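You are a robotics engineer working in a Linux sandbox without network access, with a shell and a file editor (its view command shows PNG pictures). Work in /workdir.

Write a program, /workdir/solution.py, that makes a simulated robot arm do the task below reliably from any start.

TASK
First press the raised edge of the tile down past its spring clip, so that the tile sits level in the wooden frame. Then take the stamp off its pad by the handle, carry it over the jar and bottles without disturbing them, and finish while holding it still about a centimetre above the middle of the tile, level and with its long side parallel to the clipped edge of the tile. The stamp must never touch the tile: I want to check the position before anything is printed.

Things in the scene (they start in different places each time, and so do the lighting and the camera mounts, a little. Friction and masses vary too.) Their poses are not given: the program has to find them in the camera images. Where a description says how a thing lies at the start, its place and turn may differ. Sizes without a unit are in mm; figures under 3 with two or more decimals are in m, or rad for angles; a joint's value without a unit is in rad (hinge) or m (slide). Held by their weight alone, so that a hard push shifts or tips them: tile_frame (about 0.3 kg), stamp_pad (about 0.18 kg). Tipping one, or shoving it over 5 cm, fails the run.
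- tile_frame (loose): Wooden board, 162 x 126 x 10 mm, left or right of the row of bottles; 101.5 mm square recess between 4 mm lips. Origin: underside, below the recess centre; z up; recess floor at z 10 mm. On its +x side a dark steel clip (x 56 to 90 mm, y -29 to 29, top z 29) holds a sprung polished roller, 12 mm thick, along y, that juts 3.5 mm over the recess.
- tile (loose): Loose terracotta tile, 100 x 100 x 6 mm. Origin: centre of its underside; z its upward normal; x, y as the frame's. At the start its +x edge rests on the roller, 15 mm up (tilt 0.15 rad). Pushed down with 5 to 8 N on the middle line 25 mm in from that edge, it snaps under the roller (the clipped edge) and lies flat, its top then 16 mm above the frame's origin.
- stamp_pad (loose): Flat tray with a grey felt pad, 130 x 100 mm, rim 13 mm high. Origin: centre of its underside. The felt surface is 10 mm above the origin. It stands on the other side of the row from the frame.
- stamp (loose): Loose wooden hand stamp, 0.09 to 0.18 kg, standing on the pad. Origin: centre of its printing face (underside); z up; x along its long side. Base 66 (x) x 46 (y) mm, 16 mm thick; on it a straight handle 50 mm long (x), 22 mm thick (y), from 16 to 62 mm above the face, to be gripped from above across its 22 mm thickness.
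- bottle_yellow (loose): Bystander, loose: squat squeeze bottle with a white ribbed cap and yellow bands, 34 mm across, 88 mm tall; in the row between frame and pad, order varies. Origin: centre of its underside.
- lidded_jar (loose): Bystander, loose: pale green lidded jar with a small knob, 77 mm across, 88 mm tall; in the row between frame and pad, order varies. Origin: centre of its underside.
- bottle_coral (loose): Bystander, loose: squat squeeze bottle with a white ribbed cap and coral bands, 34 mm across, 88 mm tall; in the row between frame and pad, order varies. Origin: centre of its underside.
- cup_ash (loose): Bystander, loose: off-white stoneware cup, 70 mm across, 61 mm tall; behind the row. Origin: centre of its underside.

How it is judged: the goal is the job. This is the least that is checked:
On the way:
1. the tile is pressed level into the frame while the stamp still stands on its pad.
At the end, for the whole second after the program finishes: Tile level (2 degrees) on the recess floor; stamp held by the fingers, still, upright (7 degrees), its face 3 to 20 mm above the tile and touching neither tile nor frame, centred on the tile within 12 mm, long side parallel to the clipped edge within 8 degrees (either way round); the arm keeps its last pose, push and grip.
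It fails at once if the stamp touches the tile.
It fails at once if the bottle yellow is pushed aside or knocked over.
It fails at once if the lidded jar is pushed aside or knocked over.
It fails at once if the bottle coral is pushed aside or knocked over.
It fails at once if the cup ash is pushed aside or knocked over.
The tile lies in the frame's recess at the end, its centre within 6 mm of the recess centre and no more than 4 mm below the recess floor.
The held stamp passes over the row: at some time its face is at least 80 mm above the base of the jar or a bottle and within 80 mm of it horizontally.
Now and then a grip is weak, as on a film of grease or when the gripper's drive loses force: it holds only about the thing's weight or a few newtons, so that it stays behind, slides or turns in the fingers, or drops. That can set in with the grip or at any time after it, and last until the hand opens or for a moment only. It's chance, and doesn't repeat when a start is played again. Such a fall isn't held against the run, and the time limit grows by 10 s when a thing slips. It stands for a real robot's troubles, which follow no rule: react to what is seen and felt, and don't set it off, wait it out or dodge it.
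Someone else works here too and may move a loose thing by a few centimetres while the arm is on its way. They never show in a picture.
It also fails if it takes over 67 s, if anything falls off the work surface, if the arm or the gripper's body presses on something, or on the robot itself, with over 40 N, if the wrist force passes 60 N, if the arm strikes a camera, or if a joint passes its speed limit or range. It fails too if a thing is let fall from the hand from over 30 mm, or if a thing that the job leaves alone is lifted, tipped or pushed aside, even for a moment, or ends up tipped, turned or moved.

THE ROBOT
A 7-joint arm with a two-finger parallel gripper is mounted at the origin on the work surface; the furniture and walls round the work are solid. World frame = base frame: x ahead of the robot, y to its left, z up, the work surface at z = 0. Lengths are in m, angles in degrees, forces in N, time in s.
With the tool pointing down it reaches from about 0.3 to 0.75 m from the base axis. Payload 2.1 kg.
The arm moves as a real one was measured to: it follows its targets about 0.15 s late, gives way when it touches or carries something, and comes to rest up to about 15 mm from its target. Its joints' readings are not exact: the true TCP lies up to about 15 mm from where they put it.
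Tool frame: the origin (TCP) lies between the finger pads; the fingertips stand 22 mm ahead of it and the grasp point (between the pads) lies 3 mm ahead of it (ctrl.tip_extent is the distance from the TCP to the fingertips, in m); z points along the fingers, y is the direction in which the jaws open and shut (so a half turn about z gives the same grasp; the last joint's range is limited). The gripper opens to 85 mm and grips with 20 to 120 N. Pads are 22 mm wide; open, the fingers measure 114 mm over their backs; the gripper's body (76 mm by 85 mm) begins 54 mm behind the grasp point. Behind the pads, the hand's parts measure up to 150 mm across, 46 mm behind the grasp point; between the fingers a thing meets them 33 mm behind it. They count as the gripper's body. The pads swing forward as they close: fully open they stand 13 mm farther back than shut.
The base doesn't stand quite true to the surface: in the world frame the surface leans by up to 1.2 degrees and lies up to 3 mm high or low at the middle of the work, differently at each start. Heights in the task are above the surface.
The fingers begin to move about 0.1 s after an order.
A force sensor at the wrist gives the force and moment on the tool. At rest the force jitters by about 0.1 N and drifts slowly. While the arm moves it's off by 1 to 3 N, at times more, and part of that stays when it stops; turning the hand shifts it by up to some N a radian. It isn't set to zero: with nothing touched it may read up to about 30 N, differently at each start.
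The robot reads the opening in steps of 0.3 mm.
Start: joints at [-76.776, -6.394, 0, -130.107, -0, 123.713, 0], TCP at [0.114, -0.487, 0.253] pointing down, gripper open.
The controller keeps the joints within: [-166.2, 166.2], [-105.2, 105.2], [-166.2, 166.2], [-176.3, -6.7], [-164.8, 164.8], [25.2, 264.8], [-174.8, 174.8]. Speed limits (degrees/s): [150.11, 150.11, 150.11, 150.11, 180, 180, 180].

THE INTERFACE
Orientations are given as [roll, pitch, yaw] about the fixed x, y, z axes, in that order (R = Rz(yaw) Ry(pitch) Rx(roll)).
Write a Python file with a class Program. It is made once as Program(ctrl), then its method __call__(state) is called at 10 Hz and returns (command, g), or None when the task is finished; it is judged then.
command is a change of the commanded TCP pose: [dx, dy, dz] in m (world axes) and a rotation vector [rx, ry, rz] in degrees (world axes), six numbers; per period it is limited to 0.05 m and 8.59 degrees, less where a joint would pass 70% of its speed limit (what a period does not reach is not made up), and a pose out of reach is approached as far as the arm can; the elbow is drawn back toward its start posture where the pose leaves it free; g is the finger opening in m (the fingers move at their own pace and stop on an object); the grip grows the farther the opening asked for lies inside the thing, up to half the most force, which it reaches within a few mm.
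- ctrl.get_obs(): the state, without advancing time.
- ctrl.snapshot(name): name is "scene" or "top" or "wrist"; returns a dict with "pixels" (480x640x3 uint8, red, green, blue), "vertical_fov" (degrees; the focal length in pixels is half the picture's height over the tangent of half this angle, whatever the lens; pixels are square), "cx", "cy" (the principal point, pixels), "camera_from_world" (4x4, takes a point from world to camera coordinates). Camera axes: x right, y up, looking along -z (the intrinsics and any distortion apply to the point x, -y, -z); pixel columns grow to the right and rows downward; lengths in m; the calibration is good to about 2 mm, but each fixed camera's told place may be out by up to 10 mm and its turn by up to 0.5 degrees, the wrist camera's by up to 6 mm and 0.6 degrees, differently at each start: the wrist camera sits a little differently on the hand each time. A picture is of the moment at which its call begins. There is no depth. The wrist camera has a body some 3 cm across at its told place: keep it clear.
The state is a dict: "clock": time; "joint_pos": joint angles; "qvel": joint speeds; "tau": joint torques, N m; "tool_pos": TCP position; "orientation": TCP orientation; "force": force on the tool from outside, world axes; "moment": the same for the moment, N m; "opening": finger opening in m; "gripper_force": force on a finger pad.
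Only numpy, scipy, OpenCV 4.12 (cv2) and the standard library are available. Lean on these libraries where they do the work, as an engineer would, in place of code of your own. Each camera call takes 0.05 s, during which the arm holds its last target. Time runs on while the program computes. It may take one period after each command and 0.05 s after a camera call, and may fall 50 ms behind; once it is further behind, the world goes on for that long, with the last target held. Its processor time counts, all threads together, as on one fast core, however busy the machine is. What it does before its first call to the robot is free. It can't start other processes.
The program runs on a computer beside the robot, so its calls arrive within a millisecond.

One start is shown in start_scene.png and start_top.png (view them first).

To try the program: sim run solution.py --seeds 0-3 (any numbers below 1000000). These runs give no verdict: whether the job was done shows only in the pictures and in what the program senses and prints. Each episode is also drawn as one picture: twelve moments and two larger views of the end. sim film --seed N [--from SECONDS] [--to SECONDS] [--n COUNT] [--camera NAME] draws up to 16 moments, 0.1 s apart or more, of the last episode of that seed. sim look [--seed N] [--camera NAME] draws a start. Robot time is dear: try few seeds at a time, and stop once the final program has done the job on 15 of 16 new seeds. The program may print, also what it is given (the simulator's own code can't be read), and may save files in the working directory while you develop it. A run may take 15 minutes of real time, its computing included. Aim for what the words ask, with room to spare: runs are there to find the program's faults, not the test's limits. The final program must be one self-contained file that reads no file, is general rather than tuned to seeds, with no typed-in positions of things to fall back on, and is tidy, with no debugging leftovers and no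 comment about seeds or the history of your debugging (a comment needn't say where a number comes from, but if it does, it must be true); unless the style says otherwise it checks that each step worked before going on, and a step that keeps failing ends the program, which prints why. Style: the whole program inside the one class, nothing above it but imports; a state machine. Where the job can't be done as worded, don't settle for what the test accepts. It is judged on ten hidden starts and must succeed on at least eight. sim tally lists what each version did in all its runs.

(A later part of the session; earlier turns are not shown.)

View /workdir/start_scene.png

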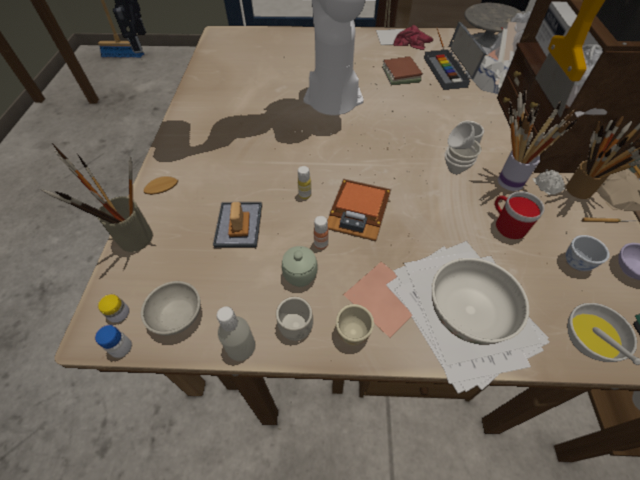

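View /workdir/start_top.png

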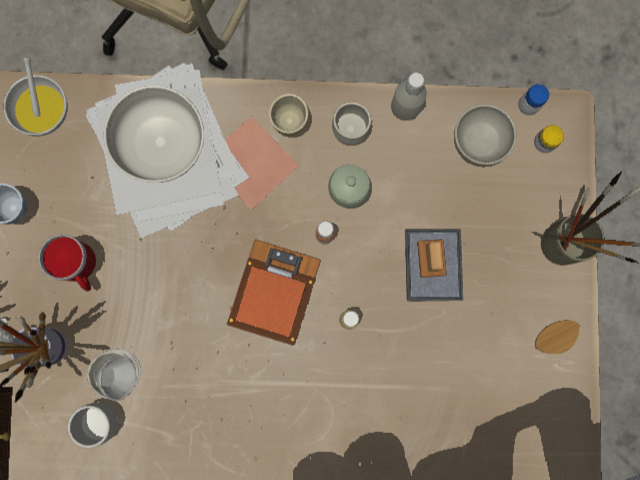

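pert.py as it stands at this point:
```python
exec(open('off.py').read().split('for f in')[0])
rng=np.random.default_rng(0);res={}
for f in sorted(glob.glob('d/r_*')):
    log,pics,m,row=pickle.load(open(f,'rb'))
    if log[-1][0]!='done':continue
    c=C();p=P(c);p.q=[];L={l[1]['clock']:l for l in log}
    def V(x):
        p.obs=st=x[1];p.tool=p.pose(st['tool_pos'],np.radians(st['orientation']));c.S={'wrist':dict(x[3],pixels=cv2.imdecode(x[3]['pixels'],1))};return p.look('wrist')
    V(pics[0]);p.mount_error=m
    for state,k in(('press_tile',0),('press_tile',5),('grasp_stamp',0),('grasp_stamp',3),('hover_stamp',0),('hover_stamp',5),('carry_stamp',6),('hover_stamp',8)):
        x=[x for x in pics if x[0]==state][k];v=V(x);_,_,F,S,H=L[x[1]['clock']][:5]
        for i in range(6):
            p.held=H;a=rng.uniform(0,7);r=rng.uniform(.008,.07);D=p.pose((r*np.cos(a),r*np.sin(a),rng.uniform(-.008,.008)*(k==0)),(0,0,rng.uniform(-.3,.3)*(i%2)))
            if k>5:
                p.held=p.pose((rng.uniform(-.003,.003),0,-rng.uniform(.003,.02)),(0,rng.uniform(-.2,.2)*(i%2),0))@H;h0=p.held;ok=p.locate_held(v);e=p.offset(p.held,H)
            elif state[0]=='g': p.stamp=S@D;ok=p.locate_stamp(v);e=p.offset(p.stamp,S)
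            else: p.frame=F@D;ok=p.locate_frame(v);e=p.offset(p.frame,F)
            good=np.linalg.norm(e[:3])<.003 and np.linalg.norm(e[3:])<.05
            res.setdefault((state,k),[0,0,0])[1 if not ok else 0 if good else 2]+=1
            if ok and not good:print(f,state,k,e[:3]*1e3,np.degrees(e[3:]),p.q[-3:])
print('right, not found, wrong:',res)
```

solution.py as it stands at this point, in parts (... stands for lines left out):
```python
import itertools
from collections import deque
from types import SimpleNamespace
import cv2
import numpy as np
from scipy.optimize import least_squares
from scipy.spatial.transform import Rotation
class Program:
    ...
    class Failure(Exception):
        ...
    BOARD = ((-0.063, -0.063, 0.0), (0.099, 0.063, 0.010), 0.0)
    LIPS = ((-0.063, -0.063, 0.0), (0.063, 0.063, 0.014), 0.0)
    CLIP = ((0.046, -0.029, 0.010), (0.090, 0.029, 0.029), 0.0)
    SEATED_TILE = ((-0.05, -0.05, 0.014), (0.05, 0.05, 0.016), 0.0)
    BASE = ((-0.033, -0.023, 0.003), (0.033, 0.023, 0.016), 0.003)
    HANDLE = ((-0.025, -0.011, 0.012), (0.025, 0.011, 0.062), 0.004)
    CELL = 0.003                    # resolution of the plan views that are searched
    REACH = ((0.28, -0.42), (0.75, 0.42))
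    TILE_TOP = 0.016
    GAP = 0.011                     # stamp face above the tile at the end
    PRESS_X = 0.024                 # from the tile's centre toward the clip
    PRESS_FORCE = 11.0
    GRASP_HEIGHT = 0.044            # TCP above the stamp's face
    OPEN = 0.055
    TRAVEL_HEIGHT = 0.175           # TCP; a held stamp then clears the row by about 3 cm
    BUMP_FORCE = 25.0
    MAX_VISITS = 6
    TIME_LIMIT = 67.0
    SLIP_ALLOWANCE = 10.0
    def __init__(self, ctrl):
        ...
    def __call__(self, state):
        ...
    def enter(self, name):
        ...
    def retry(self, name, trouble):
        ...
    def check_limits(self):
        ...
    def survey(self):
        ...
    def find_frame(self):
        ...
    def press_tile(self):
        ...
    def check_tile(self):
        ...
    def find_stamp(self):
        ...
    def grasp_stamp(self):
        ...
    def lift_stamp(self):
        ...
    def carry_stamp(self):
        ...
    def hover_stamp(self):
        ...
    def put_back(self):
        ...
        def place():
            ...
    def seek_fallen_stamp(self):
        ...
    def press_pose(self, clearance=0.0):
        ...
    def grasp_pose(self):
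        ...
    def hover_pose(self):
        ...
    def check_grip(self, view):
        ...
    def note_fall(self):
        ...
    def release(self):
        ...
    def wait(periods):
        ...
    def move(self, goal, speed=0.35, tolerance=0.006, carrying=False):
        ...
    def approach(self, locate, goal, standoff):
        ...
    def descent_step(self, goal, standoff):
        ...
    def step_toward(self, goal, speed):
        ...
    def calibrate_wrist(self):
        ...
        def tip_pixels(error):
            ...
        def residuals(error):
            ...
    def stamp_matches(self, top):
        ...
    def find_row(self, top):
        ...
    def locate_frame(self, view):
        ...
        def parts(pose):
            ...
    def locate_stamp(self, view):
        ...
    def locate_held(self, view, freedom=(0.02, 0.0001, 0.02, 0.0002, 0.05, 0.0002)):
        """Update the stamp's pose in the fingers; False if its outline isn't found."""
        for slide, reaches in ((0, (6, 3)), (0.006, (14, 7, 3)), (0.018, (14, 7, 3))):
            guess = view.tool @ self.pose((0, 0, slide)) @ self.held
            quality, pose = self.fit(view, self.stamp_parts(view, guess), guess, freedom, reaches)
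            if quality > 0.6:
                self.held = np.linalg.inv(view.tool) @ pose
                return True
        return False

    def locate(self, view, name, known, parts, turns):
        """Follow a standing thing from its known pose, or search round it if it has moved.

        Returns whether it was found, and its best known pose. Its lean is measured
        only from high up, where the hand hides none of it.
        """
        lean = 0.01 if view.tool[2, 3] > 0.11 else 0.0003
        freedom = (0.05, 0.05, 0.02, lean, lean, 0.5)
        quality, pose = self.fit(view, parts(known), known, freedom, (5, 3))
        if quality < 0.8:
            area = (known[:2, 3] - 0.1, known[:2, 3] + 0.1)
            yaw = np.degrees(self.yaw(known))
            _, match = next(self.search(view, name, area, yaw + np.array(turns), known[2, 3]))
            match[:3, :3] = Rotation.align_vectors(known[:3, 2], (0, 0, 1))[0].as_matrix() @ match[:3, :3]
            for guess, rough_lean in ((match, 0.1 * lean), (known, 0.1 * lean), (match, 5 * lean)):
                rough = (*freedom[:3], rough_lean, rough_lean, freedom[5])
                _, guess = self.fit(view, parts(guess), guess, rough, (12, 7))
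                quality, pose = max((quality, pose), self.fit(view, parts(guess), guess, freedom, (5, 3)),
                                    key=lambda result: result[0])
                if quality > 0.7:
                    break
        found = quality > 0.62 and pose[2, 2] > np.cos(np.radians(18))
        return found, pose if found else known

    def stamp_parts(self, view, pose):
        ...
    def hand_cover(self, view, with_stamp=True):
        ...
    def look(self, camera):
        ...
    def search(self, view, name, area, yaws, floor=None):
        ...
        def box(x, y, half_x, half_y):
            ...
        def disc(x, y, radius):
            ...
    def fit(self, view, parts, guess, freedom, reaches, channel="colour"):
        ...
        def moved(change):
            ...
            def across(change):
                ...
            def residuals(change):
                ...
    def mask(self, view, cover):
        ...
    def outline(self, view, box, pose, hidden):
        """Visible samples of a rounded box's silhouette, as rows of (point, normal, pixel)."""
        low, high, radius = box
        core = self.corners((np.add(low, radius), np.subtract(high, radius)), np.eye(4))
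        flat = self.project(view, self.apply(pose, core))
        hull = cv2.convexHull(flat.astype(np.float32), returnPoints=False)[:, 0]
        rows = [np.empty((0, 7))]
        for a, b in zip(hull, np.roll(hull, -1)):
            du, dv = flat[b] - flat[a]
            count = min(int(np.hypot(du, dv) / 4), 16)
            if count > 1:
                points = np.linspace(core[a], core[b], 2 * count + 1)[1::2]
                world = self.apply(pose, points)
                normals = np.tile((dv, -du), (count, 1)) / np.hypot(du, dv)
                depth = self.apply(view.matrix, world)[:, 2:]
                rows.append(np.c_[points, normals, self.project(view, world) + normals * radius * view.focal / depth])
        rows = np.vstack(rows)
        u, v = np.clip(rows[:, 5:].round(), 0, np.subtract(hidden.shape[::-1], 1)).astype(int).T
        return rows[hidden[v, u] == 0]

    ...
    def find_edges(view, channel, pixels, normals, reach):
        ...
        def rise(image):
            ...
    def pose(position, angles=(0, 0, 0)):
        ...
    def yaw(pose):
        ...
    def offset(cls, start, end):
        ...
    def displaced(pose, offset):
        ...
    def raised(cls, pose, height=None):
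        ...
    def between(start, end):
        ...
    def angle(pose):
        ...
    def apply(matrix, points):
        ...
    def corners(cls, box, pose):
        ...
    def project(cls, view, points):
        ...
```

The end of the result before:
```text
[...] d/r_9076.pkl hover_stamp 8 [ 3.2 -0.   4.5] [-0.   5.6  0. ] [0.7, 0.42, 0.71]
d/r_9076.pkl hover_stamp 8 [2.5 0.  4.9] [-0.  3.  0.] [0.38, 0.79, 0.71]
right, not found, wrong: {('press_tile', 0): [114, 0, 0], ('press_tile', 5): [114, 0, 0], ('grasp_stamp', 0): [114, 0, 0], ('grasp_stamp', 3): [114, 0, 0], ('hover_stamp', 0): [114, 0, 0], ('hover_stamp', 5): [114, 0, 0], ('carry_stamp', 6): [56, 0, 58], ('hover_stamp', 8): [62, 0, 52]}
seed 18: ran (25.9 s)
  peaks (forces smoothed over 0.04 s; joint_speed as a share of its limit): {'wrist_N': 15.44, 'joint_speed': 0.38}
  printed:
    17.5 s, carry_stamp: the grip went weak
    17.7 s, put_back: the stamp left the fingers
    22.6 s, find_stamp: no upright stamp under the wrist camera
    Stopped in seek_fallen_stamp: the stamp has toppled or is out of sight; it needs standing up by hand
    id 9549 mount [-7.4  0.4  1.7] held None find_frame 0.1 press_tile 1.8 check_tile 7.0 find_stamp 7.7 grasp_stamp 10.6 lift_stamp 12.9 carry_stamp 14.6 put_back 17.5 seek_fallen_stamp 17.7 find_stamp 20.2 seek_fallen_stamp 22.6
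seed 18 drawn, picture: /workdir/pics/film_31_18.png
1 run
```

```bash
cd /workdir; python3 - <<'E'
s=open('solution.py').read()
a=s.index('        for slide, reaches in ((0, (6, 3))');b=s.index('    def locate(self')
s=s[:a]+'''        best = (0.0, None)
        for slide, reaches in ((0, (6, 3)), (0.004, (8, 5, 3)), (0.01, (8, 5, 3)), (0.018, (10, 5, 3))):
            guess = view.tool @ self.pose((0, 0, slide)) @ self.held
            best = max(best, self.fit(view, self.stamp_parts(view, guess), guess, freedom, reaches),
                       key=lambda result: result[0])
            if best[0] > 0.85:
                break
        if best[0] > 0.62:
            self.held = np.linalg.inv(view.tool) @ best[1]
        return best[0] > 0.62

'''+s[b:]
open('solution.py','w').write(s)
t=open('pert.py').read()
t=t.replace("(('press_tile',0),('press_tile',5),('grasp_stamp',0),('grasp_stamp',3),('hover_stamp',0),('hover_stamp',5),","(").replace("ok=p.locate_held(v);","p.locate_held(v);ok=p.locate_held(v);")
open('pert2.py','w').write(t)
E
OMP_NUM_THREADS=1 python3 pert2.py; sim film --seed 18 --from 17.2 --to 18.3 --n 12 --camera wrist
```

View /workdir/pics/film_31_18.png

```text
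d/r_3310.pkl carry_stamp 6 [2.  0.1 2.5] [ 0.   4.2 -0. ] [0.84, 0.87, 0.87]
d/r_3310.pkl carry_stamp 6 [2.  0.1 2.4] [ 0.   4.1 -0. ] [0.81, 0.88, 0.88]
d/r_3310.pkl carry_stamp 6 [1.9 0.1 2.5] [ 0.   3.8 -0. ] [0.82, 0.86, 0.87]
d/r_3310.pkl carry_stamp 6 [ 0.7 -0.  -1.9] [-0.   4.3  0. ] [0.79, 0.86, 0.87]
d/r_3310.pkl hover_stamp 8 [2.  0.1 2.4] [ 0.   4.5 -0. ] [0.83, 0.85, 0.86]
d/r_3310.pkl hover_stamp 8 [2.3 0.  2.2] [ 0.   5.7 -0. ] [0.45, 0.88, 0.86]
d/r_3660.pkl hover_stamp 8 [ 1.2  0.  -1.1] [ 0.   4.3 -0. ] [0.83, 0.82, 0.89]
d/r_5109.pkl carry_stamp 6 [2.8 0.1 3.9] [0.  5.3 0. ] [0.73, 0.78, 0.75]
d/r_5109.pkl carry_stamp 6 [2.8 0.1 3.9] [0.  5.5 0. ] [0.73, 0.78, 0.75]
d/r_5109.pkl carry_stamp 6 [2.8 0.1 3.9] [0.  5.3 0. ] [0.73, 0.78, 0.75]
d/r_5109.pkl hover_stamp 8 [1.6 0.  2.7] [0.  3.5 0. ] [0.74, 0.66, 0.67]
d/r_6541.pkl hover_stamp 8 [ 1.  -0.1 -1.7] [0. 5. 0.] [0.83, 0.88, 0.91]
d/r_7117.pkl hover_stamp 8 [3.6 0.2 3.3] [-0.   8.3  0. ] [0.69, 0.72, 0.62]
d/r_7117.pkl hover_stamp 8 [-0.1  0.1  2.7] [ 0.  -4.1  0. ] [0.77, 0.75, 0.77]
d/r_7816.pkl carry_stamp 6 [ 0.7 -0.1 -1.5] [ 0.   3.7 -0. ] [0.78, 0.4, 0.86]
d/r_7916.pkl hover_stamp 8 [-0.6  0.   1.6] [-0.  -3.6 -0. ] [0.76, 0.79, 0.9]
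right, not found, wrong: {('carry_stamp', 6): [106, 0, 8], ('hover_stamp', 8): [106, 0, 8]}
picture: /workdir/pics/part_1_18.png
```

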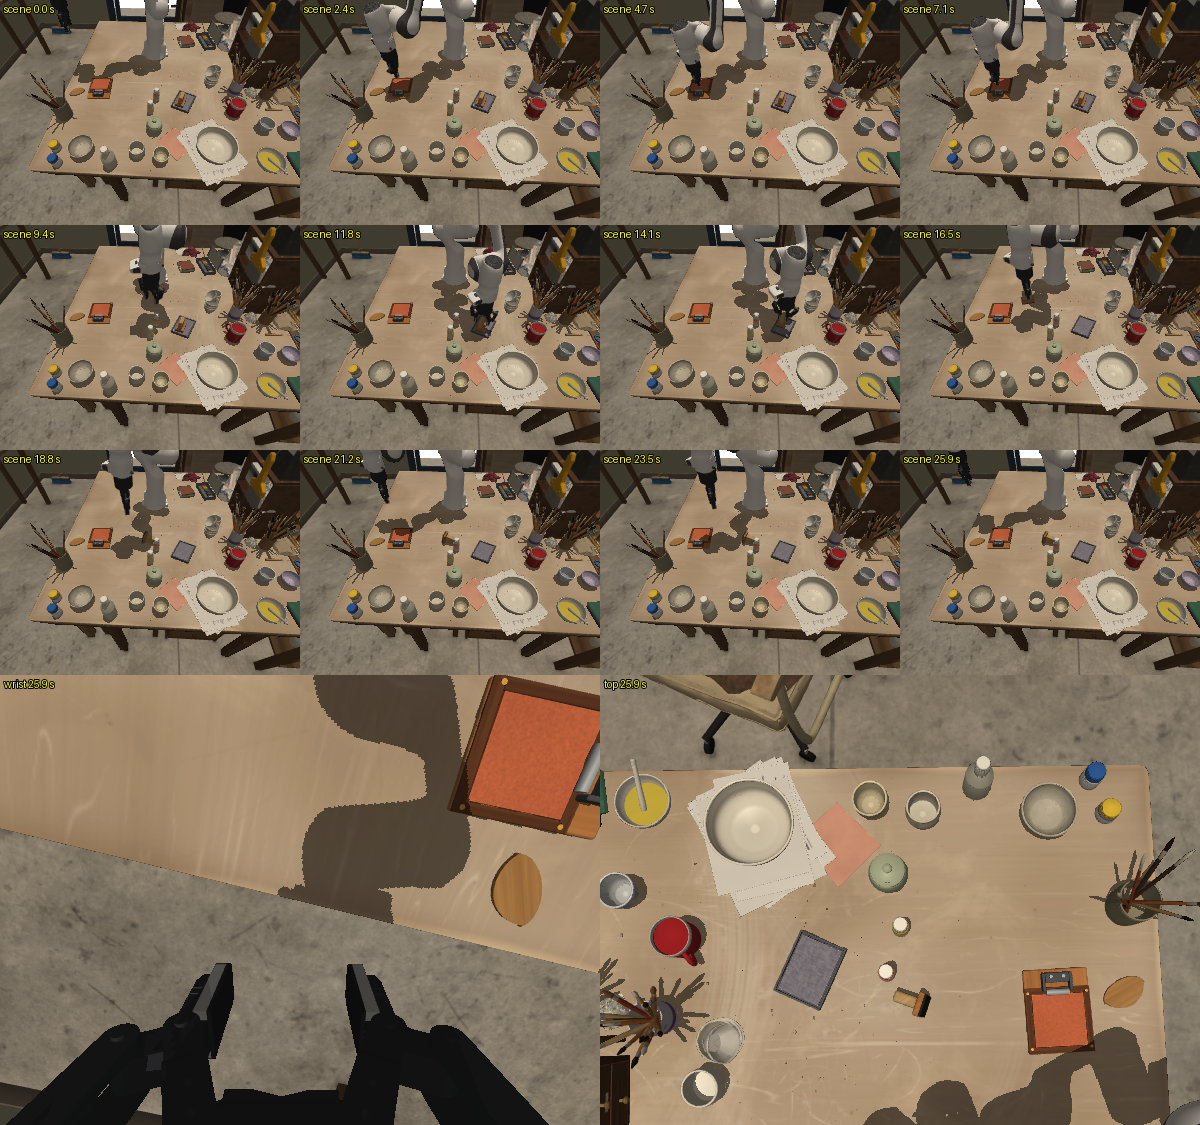

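```bash
cd /workdir; python3 - <<'E'
t=open('pert.py').read().split("    for state,k in")[0]+'''    seq=[x for x in pics if x[0] in('lift_stamp','carry_stamp','hover_stamp')];t0=max(l[1]['clock'] for l in log if l[0]=='grasp_stamp');seq=[x for x in seq if x[1]['clock']>t0]
    p.held=G=L[seq[0][1]['clock']][4];M=[]
    for x in seq:
        t=time.process_time();ok=p.locate_held(V(x));ch=np.linalg.inv(G)@p.held;M.append((np.linalg.norm(ch[:3,3])*1e3,np.degrees(p.angle(ch)),not ok,(time.process_time()-t)*1e3))
    print(f,np.max(M,0))
'''
open('rep.py','w').write(t)
E
OMP_NUM_THREADS=1 python3 rep.py
(cat solution.py wrap.txt; cat <<'E'
Logged=Program
class Program(Logged):
    n=0
    def tamper(s,r):
        if r is not None and s.n<32 and (s.n or s.state=='carry_stamp' and s.crossed and s.tool[1,3]<-.07):
            s.n+=1;s.sent[-1]=(s.sent[-1][0],np.zeros(6));return np.array([0,0,-.0065*(3<s.n<20),0,0,0]),(.0222 if s.n==24 else r[1])
        return r
E
) > i2.py; sim run i2.py --seeds 18; sed -n 45,330p solution.py; awk 'length>115' solution.py
```

```text
d/r_1463.pkl [ 4.4  4.2  0.  17. ]
d/r_1643.pkl [ 0.7  1.6  0.  52.3]
d/r_2978.pkl [ 0.8  2.2  0.  14.1]
d/r_3017.pkl [ 1.2  1.1  0.  59.2]
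d/r_3179.pkl [ 0.4  0.5  0.  48.1]
d/r_3310.pkl [ 2.7  1.7  0.  54.3]
d/r_349.pkl [ 1.3  1.4  0.  52.4]
d/r_3660.pkl [ 1.3  2.2  0.  64.2]
d/r_5109.pkl [ 5.2  7.7  0.  62. ]
d/r_6109.pkl [ 1.1  0.9  0.  52.1]
d/r_6515.pkl [ 0.9  0.9  0.  15.6]
d/r_6541.pkl [ 4.5  4.1  0.  52.5]
d/r_6718.pkl [ 2.4  2.1  0.  61.9]
d/r_6926.pkl [ 1.9  1.9  0.  43.7]
d/r_7117.pkl [ 5.1  1.8  0.  66.2]
d/r_7816.pkl [ 0.7  1.5  0.  59. ]
d/r_7916.pkl [ 0.6  0.9  0.  51.5]
d/r_8373.pkl [ 1.4  1.3  0.  49.1]
d/r_9076.pkl [ 1.4  1.6  0.  17.7]
seed 18: ran (35.87 s, 0.07 s of it while the program computed)
  peaks (forces smoothed over 0.04 s; joint_speed as a share of its limit): {'wrist_N': 15.63, 'joint_speed': 0.38}
  printed:
    20.1 s, carry_stamp: the stamp moved in the fingers
    Done: stamp 11.4 mm above the tile, 1.4 mm off centre, 0.6 degrees off true
    id 9549 mount [-7.4  0.4  1.7] held [  -1.7   -0.3   46.4 -180.    -1.4    0.2] find_frame 0.1 press_tile 1.9 check_tile 7.1 find_stamp 7.8 grasp_stamp 10.6 lift_stamp 13.0 carry_stamp 14.6 put_back 20.1 find_stamp 24.8 grasp_stamp 25.9 lift_stamp 28.0 carry_stamp 29.6 hover_stamp 32.2 done 34.5
seed 18 drawn, picture: /workdir/pics/film_32_18.png
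1 run
    TIME_LIMIT = 67.0
    SLIP_ALLOWANCE = 10.0

    def __init__(self, ctrl):
        cv2.setNumThreads(1)
        self.ctrl = ctrl
        self.states = {state.__name__: state for state in (
            self.survey, self.find_frame, self.press_tile, self.check_tile,
            self.find_stamp, self.grasp_stamp, self.lift_stamp, self.carry_stamp,
            self.hover_stamp, self.put_back, self.seek_fallen_stamp)}
        self.visits = dict.fromkeys(self.states, 0)
        self.state = "survey"
        self.steps = self.survey()
        self.trouble = "none"
        self.deadline = self.TIME_LIMIT
        self.obs = self.tool = self.home = self.free_force = None
        self.sent = deque(maxlen=4)     # (time, step) of the latest commands
        self.opening = 0.085
        self.tool_in_camera = None
        self.mount_error = np.zeros(3)  # of the wrist camera, in the tool frame
        self.frame = self.stamp = None  # world poses; the stamp's is where it last stood
        self.row = []                   # (xy, radius) of the jar and bottles
        self.lookalikes = []            # clutter that resembles the stamp from above
        self.side = 0.0                 # hand's yaw relative to the frame
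        self.held = self.gripped = None  # stamp in the tool frame: now, and as gripped
        self.doubts = 0                 # pictures in a row that don't confirm the grip
        self.crossed = False

    def __call__(self, state):
        self.obs = state
        self.tool = self.pose(state["tool_pos"], np.radians(state["orientation"]))
        if self.free_force is None:
            self.home, self.free_force = self.tool, np.array(state["force"])
        try:
            self.check_limits()
            while self.state != "done":
                try:
                    step = next(self.steps)
                except StopIteration as stop:
                    self.enter(stop.value)
                    continue
                self.sent.append((self.ctrl.get_obs()["clock"], step))
                return np.r_[step[:3], np.degrees(step[3:])], self.opening
        except self.Failure as why:
            print(f"Stopped in {self.state}: {why}")
        return None

    def enter(self, name):
        self.state = name
        if name != "done":
            self.visits[name] += 1
            if self.visits[name] > self.MAX_VISITS:
                raise self.Failure(f"too many tries; last trouble: {self.trouble}")
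            self.steps = self.states[name]()

    def retry(self, name, trouble):
        """Report a failed step and name the state that deals with it."""
        self.trouble = trouble
        print(f"{self.obs['clock']:.1f} s, {self.state}: {trouble}")
        return name

    def check_limits(self):
        if np.linalg.norm(self.obs["force"] - self.free_force) > self.BUMP_FORCE:
            raise self.Failure("the hand ran into something")
        if self.obs["clock"] > self.deadline - 1.2:
            raise self.Failure("out of time")

    # ---------------------------------------------------------------- states

    def survey(self):
        """Calibrate the wrist camera and find everything from above."""
        yield from self.wait(1)
        if not self.calibrate_wrist():
            return self.retry("survey", "fingertips not seen by the wrist camera")
        top = self.look("top")
        frame_score, self.frame = next(self.search(top, "frame", self.REACH, range(-180, 180, 6)))
        stamps = self.stamp_matches(top)
        self.find_row(top)
        if frame_score < 0.75 or not stamps or not self.row:
            return self.retry("survey", "frame, stamp or row not seen from above")
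        self.stamp, *self.lookalikes = stamps
        # The camera goes on the row's side, away from the clutter round the work.
        self.side = np.copysign(np.pi / 2, self.between(self.stamp, self.frame) @ self.frame[:2, 1])
        return "find_frame"

    def find_frame(self):
        self.opening = 0.0
        yield from self.move(self.raised(self.press_pose()))
        if not self.locate_frame(self.look("wrist")):
            return self.retry("find_frame", "frame not seen by the wrist camera")
        return "press_tile"

    def press_tile(self):
        """Push with the shut fingers until the tile is felt to lie on the recess floor."""
        if not (yield from self.approach(self.locate_frame, lambda: self.press_pose(0.024), 0.02)):
            return self.retry("find_frame", "could not line up with the tile")
        yield from self.wait(2)
        unloaded = self.obs["force"][2]
        goal = self.press_pose()
        pushes = deque([0.0], maxlen=2)
        for _ in range(50):
            pushes.append(self.obs["force"][2] - unloaded)
            force = min(pushes)     # the brief knock of landing doesn't count
            proud = self.tool[2, 3] - goal[2, 3]
            if force > self.PRESS_FORCE or proud < -0.008:
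                break
            step = self.step_toward(goal, 0.02) if proud > 0.014 else np.zeros(6)
            step[2] = -0.0015
            yield step
        yield from self.move(self.press_pose(0.03), tolerance=0.015)
        if force <= self.PRESS_FORCE or abs(proud) > 0.006:
            return self.retry("find_frame", f"press ended {proud * 1e3:.0f} mm high at {force:.0f} N")
        return "check_tile"

    def check_tile(self):
        """See that the tile stayed level in the recess once the fingers left it."""
        yield from self.move(self.raised(self.press_pose()))
        view = self.look("wrist")
        if not self.locate_frame(view):
            return self.retry("check_tile", "frame not seen after the press")
        cover = self.hand_cover(view) + [self.corners(self.CLIP, self.frame)]
        quality, tile = self.fit(view, [(self.SEATED_TILE, cover)], self.frame,
                                 (0.003, 0.003, 0.003, 0.02, 0.1, 0.02), (7, 4, 3), "light")
        seat = np.linalg.inv(self.frame) @ tile
        if quality < 0.5 or self.angle(seat) > np.radians(4) or np.hypot(*seat[:2, 3]) > 0.004:
            return self.retry("find_frame", "tile does not look seated")
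        return "find_stamp"

    def find_stamp(self):
        yield from self.release()
        yield from self.move(self.raised(self.tool), tolerance=0.03)
        yield from self.move(self.raised(self.grasp_pose()))
        if not self.locate_stamp(self.look("wrist")):
            return self.retry("seek_fallen_stamp", "no upright stamp under the wrist camera")
        return "grasp_stamp"

    def grasp_stamp(self):
        if not (yield from self.approach(self.locate_stamp, self.grasp_pose, 0.06)):
            return self.retry("find_stamp", "could not line up with the stamp")
        self.opening = 0.0
        yield from self.wait(5)
        if not 0.018 < self.obs["opening"] < 0.026 or self.obs["gripper_force"] < 20:
            return self.retry("find_stamp", "no firm grip on the handle")
        # The jaws centre and square the stamp: only its slide and pitch are free.
        standing = np.linalg.inv(self.tool) @ self.stamp
        self.held = self.pose(standing[:3, 3] * (1, 0, 1), (np.pi, -np.arcsin(standing[2, 0]), 0))
        if not self.locate_held(self.look("wrist"), (0.01, 0.003, 0.01, 0.003, 0.001, 0.003)):
            return self.retry("find_stamp", "stamp not seen between the fingers")
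        self.gripped, self.doubts = self.held, 0
        return "lift_stamp"

    def lift_stamp(self):
        start = self.tool
        for height, speed in ((start[2, 3] + 0.03, 0.06), (self.TRAVEL_HEIGHT, 0.2)):
            recovery = yield from self.move(self.raised(start, height), speed, 0.012, carrying=True)
            if recovery:
                return recovery
        return "carry_stamp"

    def carry_stamp(self):
        """Cross above whichever of the jar and bottles lies most nearly on the way."""
        end = self.raised(self.hover_pose() @ np.linalg.inv(self.held))
        if not self.crossed:
            legs = [np.linalg.norm([self.tool[:2, 3] - xy, end[:2, 3] - xy], axis=1) for xy, _ in self.row]
            best = int(np.argmin(np.sum(legs, axis=1)))
            via = self.displaced(self.tool, self.offset(self.tool, end) * legs[best][0] / legs[best].sum())
            via[:2, 3] = self.row[best][0]
            recovery = yield from self.move(self.raised(via), 0.25, 0.02, carrying=True)
            if recovery:
                return recovery
            self.crossed = True
        recovery = yield from self.move(end, 0.25, 0.012, carrying=True)
        return recovery or "hover_stamp"

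    def hover_stamp(self):
        """Lower the stamp by sight and finish once it is seen at rest in its place."""
        good = misses = 0
        for _ in range(70):
            view = self.look("wrist")
            recovery = self.check_grip(view)
            if recovery:
                return recovery
            if self.doubts or not self.locate_frame(view):
                good, misses = 0, misses + 1
                if misses > 6:
                    break
                yield from self.wait(1)
                continue
            goal = self.hover_pose()
            # One picture shows the pitch poorly, so it is averaged with the pitch as gripped.
            held = self.displaced(self.held, self.offset(self.held, self.gripped) * (0, 0, 0, 0, 0.5, 0))
            error = self.offset(self.tool @ held, goal)
            aside, turn = np.linalg.norm(error[:2]), np.linalg.norm(error[3:])
            worst = max(aside / 0.002, abs(error[2]) / 0.001, turn / np.radians(1.5))
            good = good + 1 if worst < (2 if good else 1) else 0
            if good > 3:
                print(f"Done: stamp {(self.GAP - error[2]) * 1e3:.1f} mm above the tile, "
                      f"{aside * 1e3:.1f} mm off centre, {np.degrees(turn):.1f} degrees off true")
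                return "done"
            yield np.zeros(6) if good else self.descent_step(goal @ np.linalg.inv(held), 0.04)
        return self.retry("lift_stamp", "could not settle over the tile")

    def put_back(self):
        """Stand a slipping stamp where it was picked up, to grip it afresh."""
        def place():
            return self.stamp @ np.linalg.inv(self.held)

        unloaded = self.obs["force"][2]
        for _ in range(80):
            if self.obs["opening"] < 0.012:
                return self.note_fall()
            self.locate_held(self.look("wrist"))
            goal = place()
            height = self.tool[2, 3] - goal[2, 3]
            if np.linalg.norm(self.between(self.tool, goal)) > 0.025:
                clear = self.TRAVEL_HEIGHT + self.held[2, 3] - self.GRASP_HEIGHT
                way = goal if self.tool[2, 3] > clear - 0.02 else self.tool
                yield self.step_toward(self.raised(way, clear), 0.3)
            elif height < 0.001 or (height < 0.03 and self.obs["force"][2] - unloaded > 5):
                return "find_stamp"
            else:
                yield self.descent_step(self.raised(goal, goal[2, 3] - 0.003), 0.0)
        raise self.Failure("could not put the slipping stamp down")

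    def seek_fallen_stamp(self):
        """Draw the arm aside and look for the stamp from above."""
        yield from self.release()
        yield from self.move(self.raised(self.tool, self.home[2, 3]), tolerance=0.04)
        yield from self.move(self.home, tolerance=0.05)
        top = self.look("top")
        self.find_row(top)
        matches = [match for match in self.stamp_matches(top)
                   if all(np.linalg.norm(self.between(match, other)) > 0.02 for other in self.lookalikes)]
        # On the tile it doesn't stand out from above, so the last estimate gets one close look.
        if matches:
            self.stamp = matches[0]
        elif self.visits[self.state] > 1:
            raise self.Failure("the stamp has toppled or is out of sight; it needs standing up by hand")
        for xy, radius in self.row:
            along, beside = abs((xy - self.stamp[:2, 3]) @ self.stamp[:2, :2])
            if along < radius + 0.012 and beside < 0.08:
                raise self.Failure("the stamp fell too near the jar or a bottle to be picked up safely")
        return "find_stamp"

    # ---------------------------------------------------------- goals, grip

    def press_pose(self, clearance=0.0):
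        """Tool pose with the shut fingertips this far above the seated tile."""
        height = self.TILE_TOP + self.ctrl.tip_extent + clearance
        return self.frame @ self.pose((self.PRESS_X, 0, height), (np.pi, 0, self.side))

    def grasp_pose(self):
        return self.stamp @ self.pose((0, 0, self.GRASP_HEIGHT), (np.pi, 0, 0))

    def hover_pose(self):
        """Where the stamp is to end."""
        return self.frame @ self.pose((0, 0, self.TILE_TOP + self.GAP), (0, 0, self.side))

    def check_grip(self, view):
        """Return the state that recovers from a failing grip, or None if it holds."""
        if self.obs["opening"] < 0.012:
            return self.note_fall()
        seen = self.locate_held(view)
        change = np.linalg.inv(self.gripped) @ self.held
        moved = max(np.linalg.norm(change[:3, 3]) / 0.004, self.angle(change) / np.radians(5))
        self.doubts = self.doubts + 1 if moved > 1 or not seen else 0
        if moved > 2 or (moved > 1 and self.doubts > 1):
            self.deadline = self.TIME_LIMIT + self.SLIP_ALLOWANCE
            return self.retry("put_back", "the stamp moved in the fingers")
        if self.doubts > 3:
            return self.retry("put_back", "lost sight of the stamp in the fingers")
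        if self.obs["gripper_force"] < 15:
            return self.retry("put_back", "the grip went weak")
        return None

    def note_fall(self):
        """Expect the lost stamp straight below the hand, and name the state that looks there."""
        self.deadline = self.TIME_LIMIT + self.SLIP_ALLOWANCE
        stayed = np.linalg.norm(self.between(self.tool, self.stamp)) < 0.025
        if not stayed:
            over_tile = np.linalg.norm(self.between(self.tool, self.frame)) < 0.06
            floor = self.frame[2, 3] + (self.TILE_TOP if over_tile else 0)
            self.stamp = self.pose((*self.tool[:2, 3], floor), (0, 0, self.yaw(self.tool)))
            if over_tile:
                print("The stamp slipped out over the tile and may have marked it.")
        return self.retry("find_stamp" if stayed else "seek_fallen_stamp", "the stamp left the fingers")
                rows.append(np.c_[points, normals, self.project(view, world) + normals * radius * view.focal / depth])
```

```bash
cd /workdir; python3 - <<'E'
s=open('solution.py').read()
def R(a,b):
    global s
    assert s.count(a)==1,a
    s=s.replace(a,b)
a=s.index('        best = (0.0, None)');b=s.index('    def locate(self')
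s=s[:a]+'''        best, pose = 0.0, None
        for slide, reaches in ((0, (6, 3)), (0.004, (8, 5, 3)), (0.01, (8, 5, 3)), (0.018, (10, 5, 3))):
            guess = view.tool @ self.pose((0, 0, slide)) @ self.held
            quality, guess = self.fit(view, self.stamp_parts(view, guess), guess, freedom, reaches)
            if quality > best + 0.07:
                best, pose = quality, guess
            if best > 0.85:
                break
        if best > 0.62:
            self.held = np.linalg.inv(view.tool) @ pose
        return best > 0.62

'''+s[b:]
R('''        def place():
            return self.stamp @ np.linalg.inv(self.held)

''','')
R("goal = place()","goal = self.stamp @ np.linalg.inv(self.held)")
R('''                depth = self.apply(view.matrix, world)[:, 2:]
                rows.append(np.c_[points, normals, self.project(view, world) + normals * radius * view.focal / depth])''','''                rounding = radius * view.focal / self.apply(view.matrix, world)[:, 2:]
                rows.append(np.c_[points, normals, self.project(view, world) + normals * rounding])''')
open('solution.py','w').write(s)
E
export OMP_NUM_THREADS=1; python3 rep.py; python3 pert2.py
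(cat solution.py wrap.txt; cat <<'E'
Logged=Program
class Program(Logged):
    n=0
    def __call__(s,st):
        if s.n<40 and (s.n or s.state=='carry_stamp' and s.crossed and s.tool[1,3]<-.07):
            s.n+=1;return np.array([0,0,-.007*(3<s.n<20)+.012*(27<s.n<37),0,0,0]),(.04 if 23<s.n<36 else 0)
        return super().__call__(st)
E
) > i2.py; sim run i2.py --seeds 18
```

```text
d/r_1463.pkl [ 4.4  4.2  0.  17.6]
d/r_1643.pkl [ 0.7  1.5  0.  53.2]
d/r_2978.pkl [ 0.8  2.2  0.  13.4]
d/r_3017.pkl [ 1.3  1.1  0.  56.6]
d/r_3179.pkl [ 0.4  0.5  0.  52.5]
d/r_3310.pkl [ 0.5  0.9  0.  51. ]
d/r_349.pkl [ 0.7  1.   0.  53.2]
d/r_3660.pkl [ 1.3  2.2  0.  55.6]
d/r_5109.pkl [ 1.4  2.5  0.  62.2]
d/r_6109.pkl [ 1.1  0.9  0.  61.4]
d/r_6515.pkl [ 0.9  0.9  0.  18. ]
d/r_6541.pkl [ 4.5  4.2  0.  45.7]
d/r_6718.pkl [ 2.3  3.3  0.  59.6]
d/r_6926.pkl [ 1.9  1.9  0.  54.9]
d/r_7117.pkl [ 1.2  1.7  0.  59.5]
d/r_7816.pkl [ 0.7  1.4  0.  59.7]
d/r_7916.pkl [ 0.6  0.9  0.  52. ]
d/r_8373.pkl [ 2.1  1.3  0.  53.2]
d/r_9076.pkl [ 1.4  1.6  0.  17.8]
d/r_9549.pkl [ 0.6  1.4  0.  42.7]
d/r_3310.pkl carry_stamp 6 [1.8 0.1 2.6] [ 0.   3.4 -0. ] [0.87, 0.91, 0.87]
d/r_3310.pkl carry_stamp 6 [3.3 0.1 1.6] [0.  8.9 0. ] [0.85, 0.82, 0.83]
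d/r_3310.pkl hover_stamp 8 [2.  0.1 2.5] [ 0.   4.3 -0. ] [0.85, 0.86, 0.85]
d/r_3310.pkl hover_stamp 8 [2.3 0.  2.2] [ 0.   5.7 -0. ] [0.45, 0.88, 0.86]
d/r_349.pkl hover_stamp 8 [4.6 0.  4.1] [-0.   9.5  0. ] [0.77, 0.77, 0.76]
d/r_3660.pkl hover_stamp 8 [ 1.2  0.  -1.1] [ 0.   4.3 -0. ] [0.83, 0.82, 0.89]
d/r_5109.pkl carry_stamp 6 [2.8 0.1 3.9] [0.  5.3 0. ] [0.73, 0.78, 0.75]
d/r_5109.pkl carry_stamp 6 [3.3 0.1 3.7] [ 0.   7.1 -0. ] [0.73, 0.74, 0.7]
d/r_5109.pkl carry_stamp 6 [2.8 0.1 3.9] [0.  5.5 0. ] [0.73, 0.78, 0.75]
d/r_5109.pkl carry_stamp 6 [2.8 0.1 3.9] [0.  5.3 0. ] [0.73, 0.78, 0.75]
d/r_5109.pkl hover_stamp 8 [1.6 0.  2.7] [0.  3.5 0. ] [0.74, 0.66, 0.67]
d/r_5109.pkl hover_stamp 8 [3.1 0.1 3.1] [ 0.   7.9 -0. ] [0.72, 0.68, 0.68]
d/r_5109.pkl hover_stamp 8 [1.6 0.  2.7] [0.  3.4 0. ] [0.75, 0.65, 0.67]
d/r_6541.pkl hover_stamp 8 [ 0.7 -0.1 -1.3] [0.  3.7 0. ] [0.83, 0.88, 0.92]
d/r_6718.pkl carry_stamp 6 [ 1.4 -0.  -0. ] [-0.   4.8 -0. ] [0.83, 0.8, 0.81]
d/r_6718.pkl carry_stamp 6 [ 1.3 -0.  -0.1] [-0.   4.6 -0. ] [0.82, 0.79, 0.79]
d/r_6718.pkl hover_stamp 8 [ 1.  -0.   0.1] [-0.  3. -0.] [0.81, 0.85, 0.81]
d/r_7117.pkl carry_stamp 6 [-0.3  0.1  1.8] [ 0.  -3.2  0. ] [0.72, 0.67, 0.7]
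d/r_7117.pkl hover_stamp 8 [-0.1  0.1  2.7] [ 0.  -4.1  0. ] [0.77, 0.75, 0.77]
d/r_7816.pkl carry_stamp 6 [ 0.7 -0.1 -1.5] [ 0.   3.7 -0. ] [0.78, 0.4, 0.86]
d/r_7916.pkl hover_stamp 8 [-0.6  0.   1.6] [-0.  -3.6 -0. ] [0.76, 0.79, 0.9]
right, not found, wrong: {('carry_stamp', 6): [110, 0, 10], ('hover_stamp', 8): [109, 0, 11]}
seed 18: ran (34.32 s, 0.07 s of it while the program computed)
  peaks (forces smoothed over 0.04 s; joint_speed as a share of its limit): {'wrist_N': 15.63, 'joint_speed': 0.38}
  printed:
    20.5 s, carry_stamp: the stamp left the fingers
    Done: stamp 11.7 mm above the tile, 0.4 mm off centre, 0.2 degrees off true
    id 9549 mount [-7.4  0.4  1.7] held [ -1.1  -0.2  45.1 180.   -1.3   0.1] find_frame 0.1 press_tile 1.9 check_tile 7.1 find_stamp 7.8 grasp_stamp 10.6 lift_stamp 13.0 carry_stamp 14.6 seek_fallen_stamp 20.5 find_stamp 23.0 grasp_stamp 25.2 lift_stamp 27.8 carry_stamp 29.4 hover_stamp 30.6 done 32.9
seed 18 drawn, picture: /workdir/pics/film_33_18.png
1 run
```

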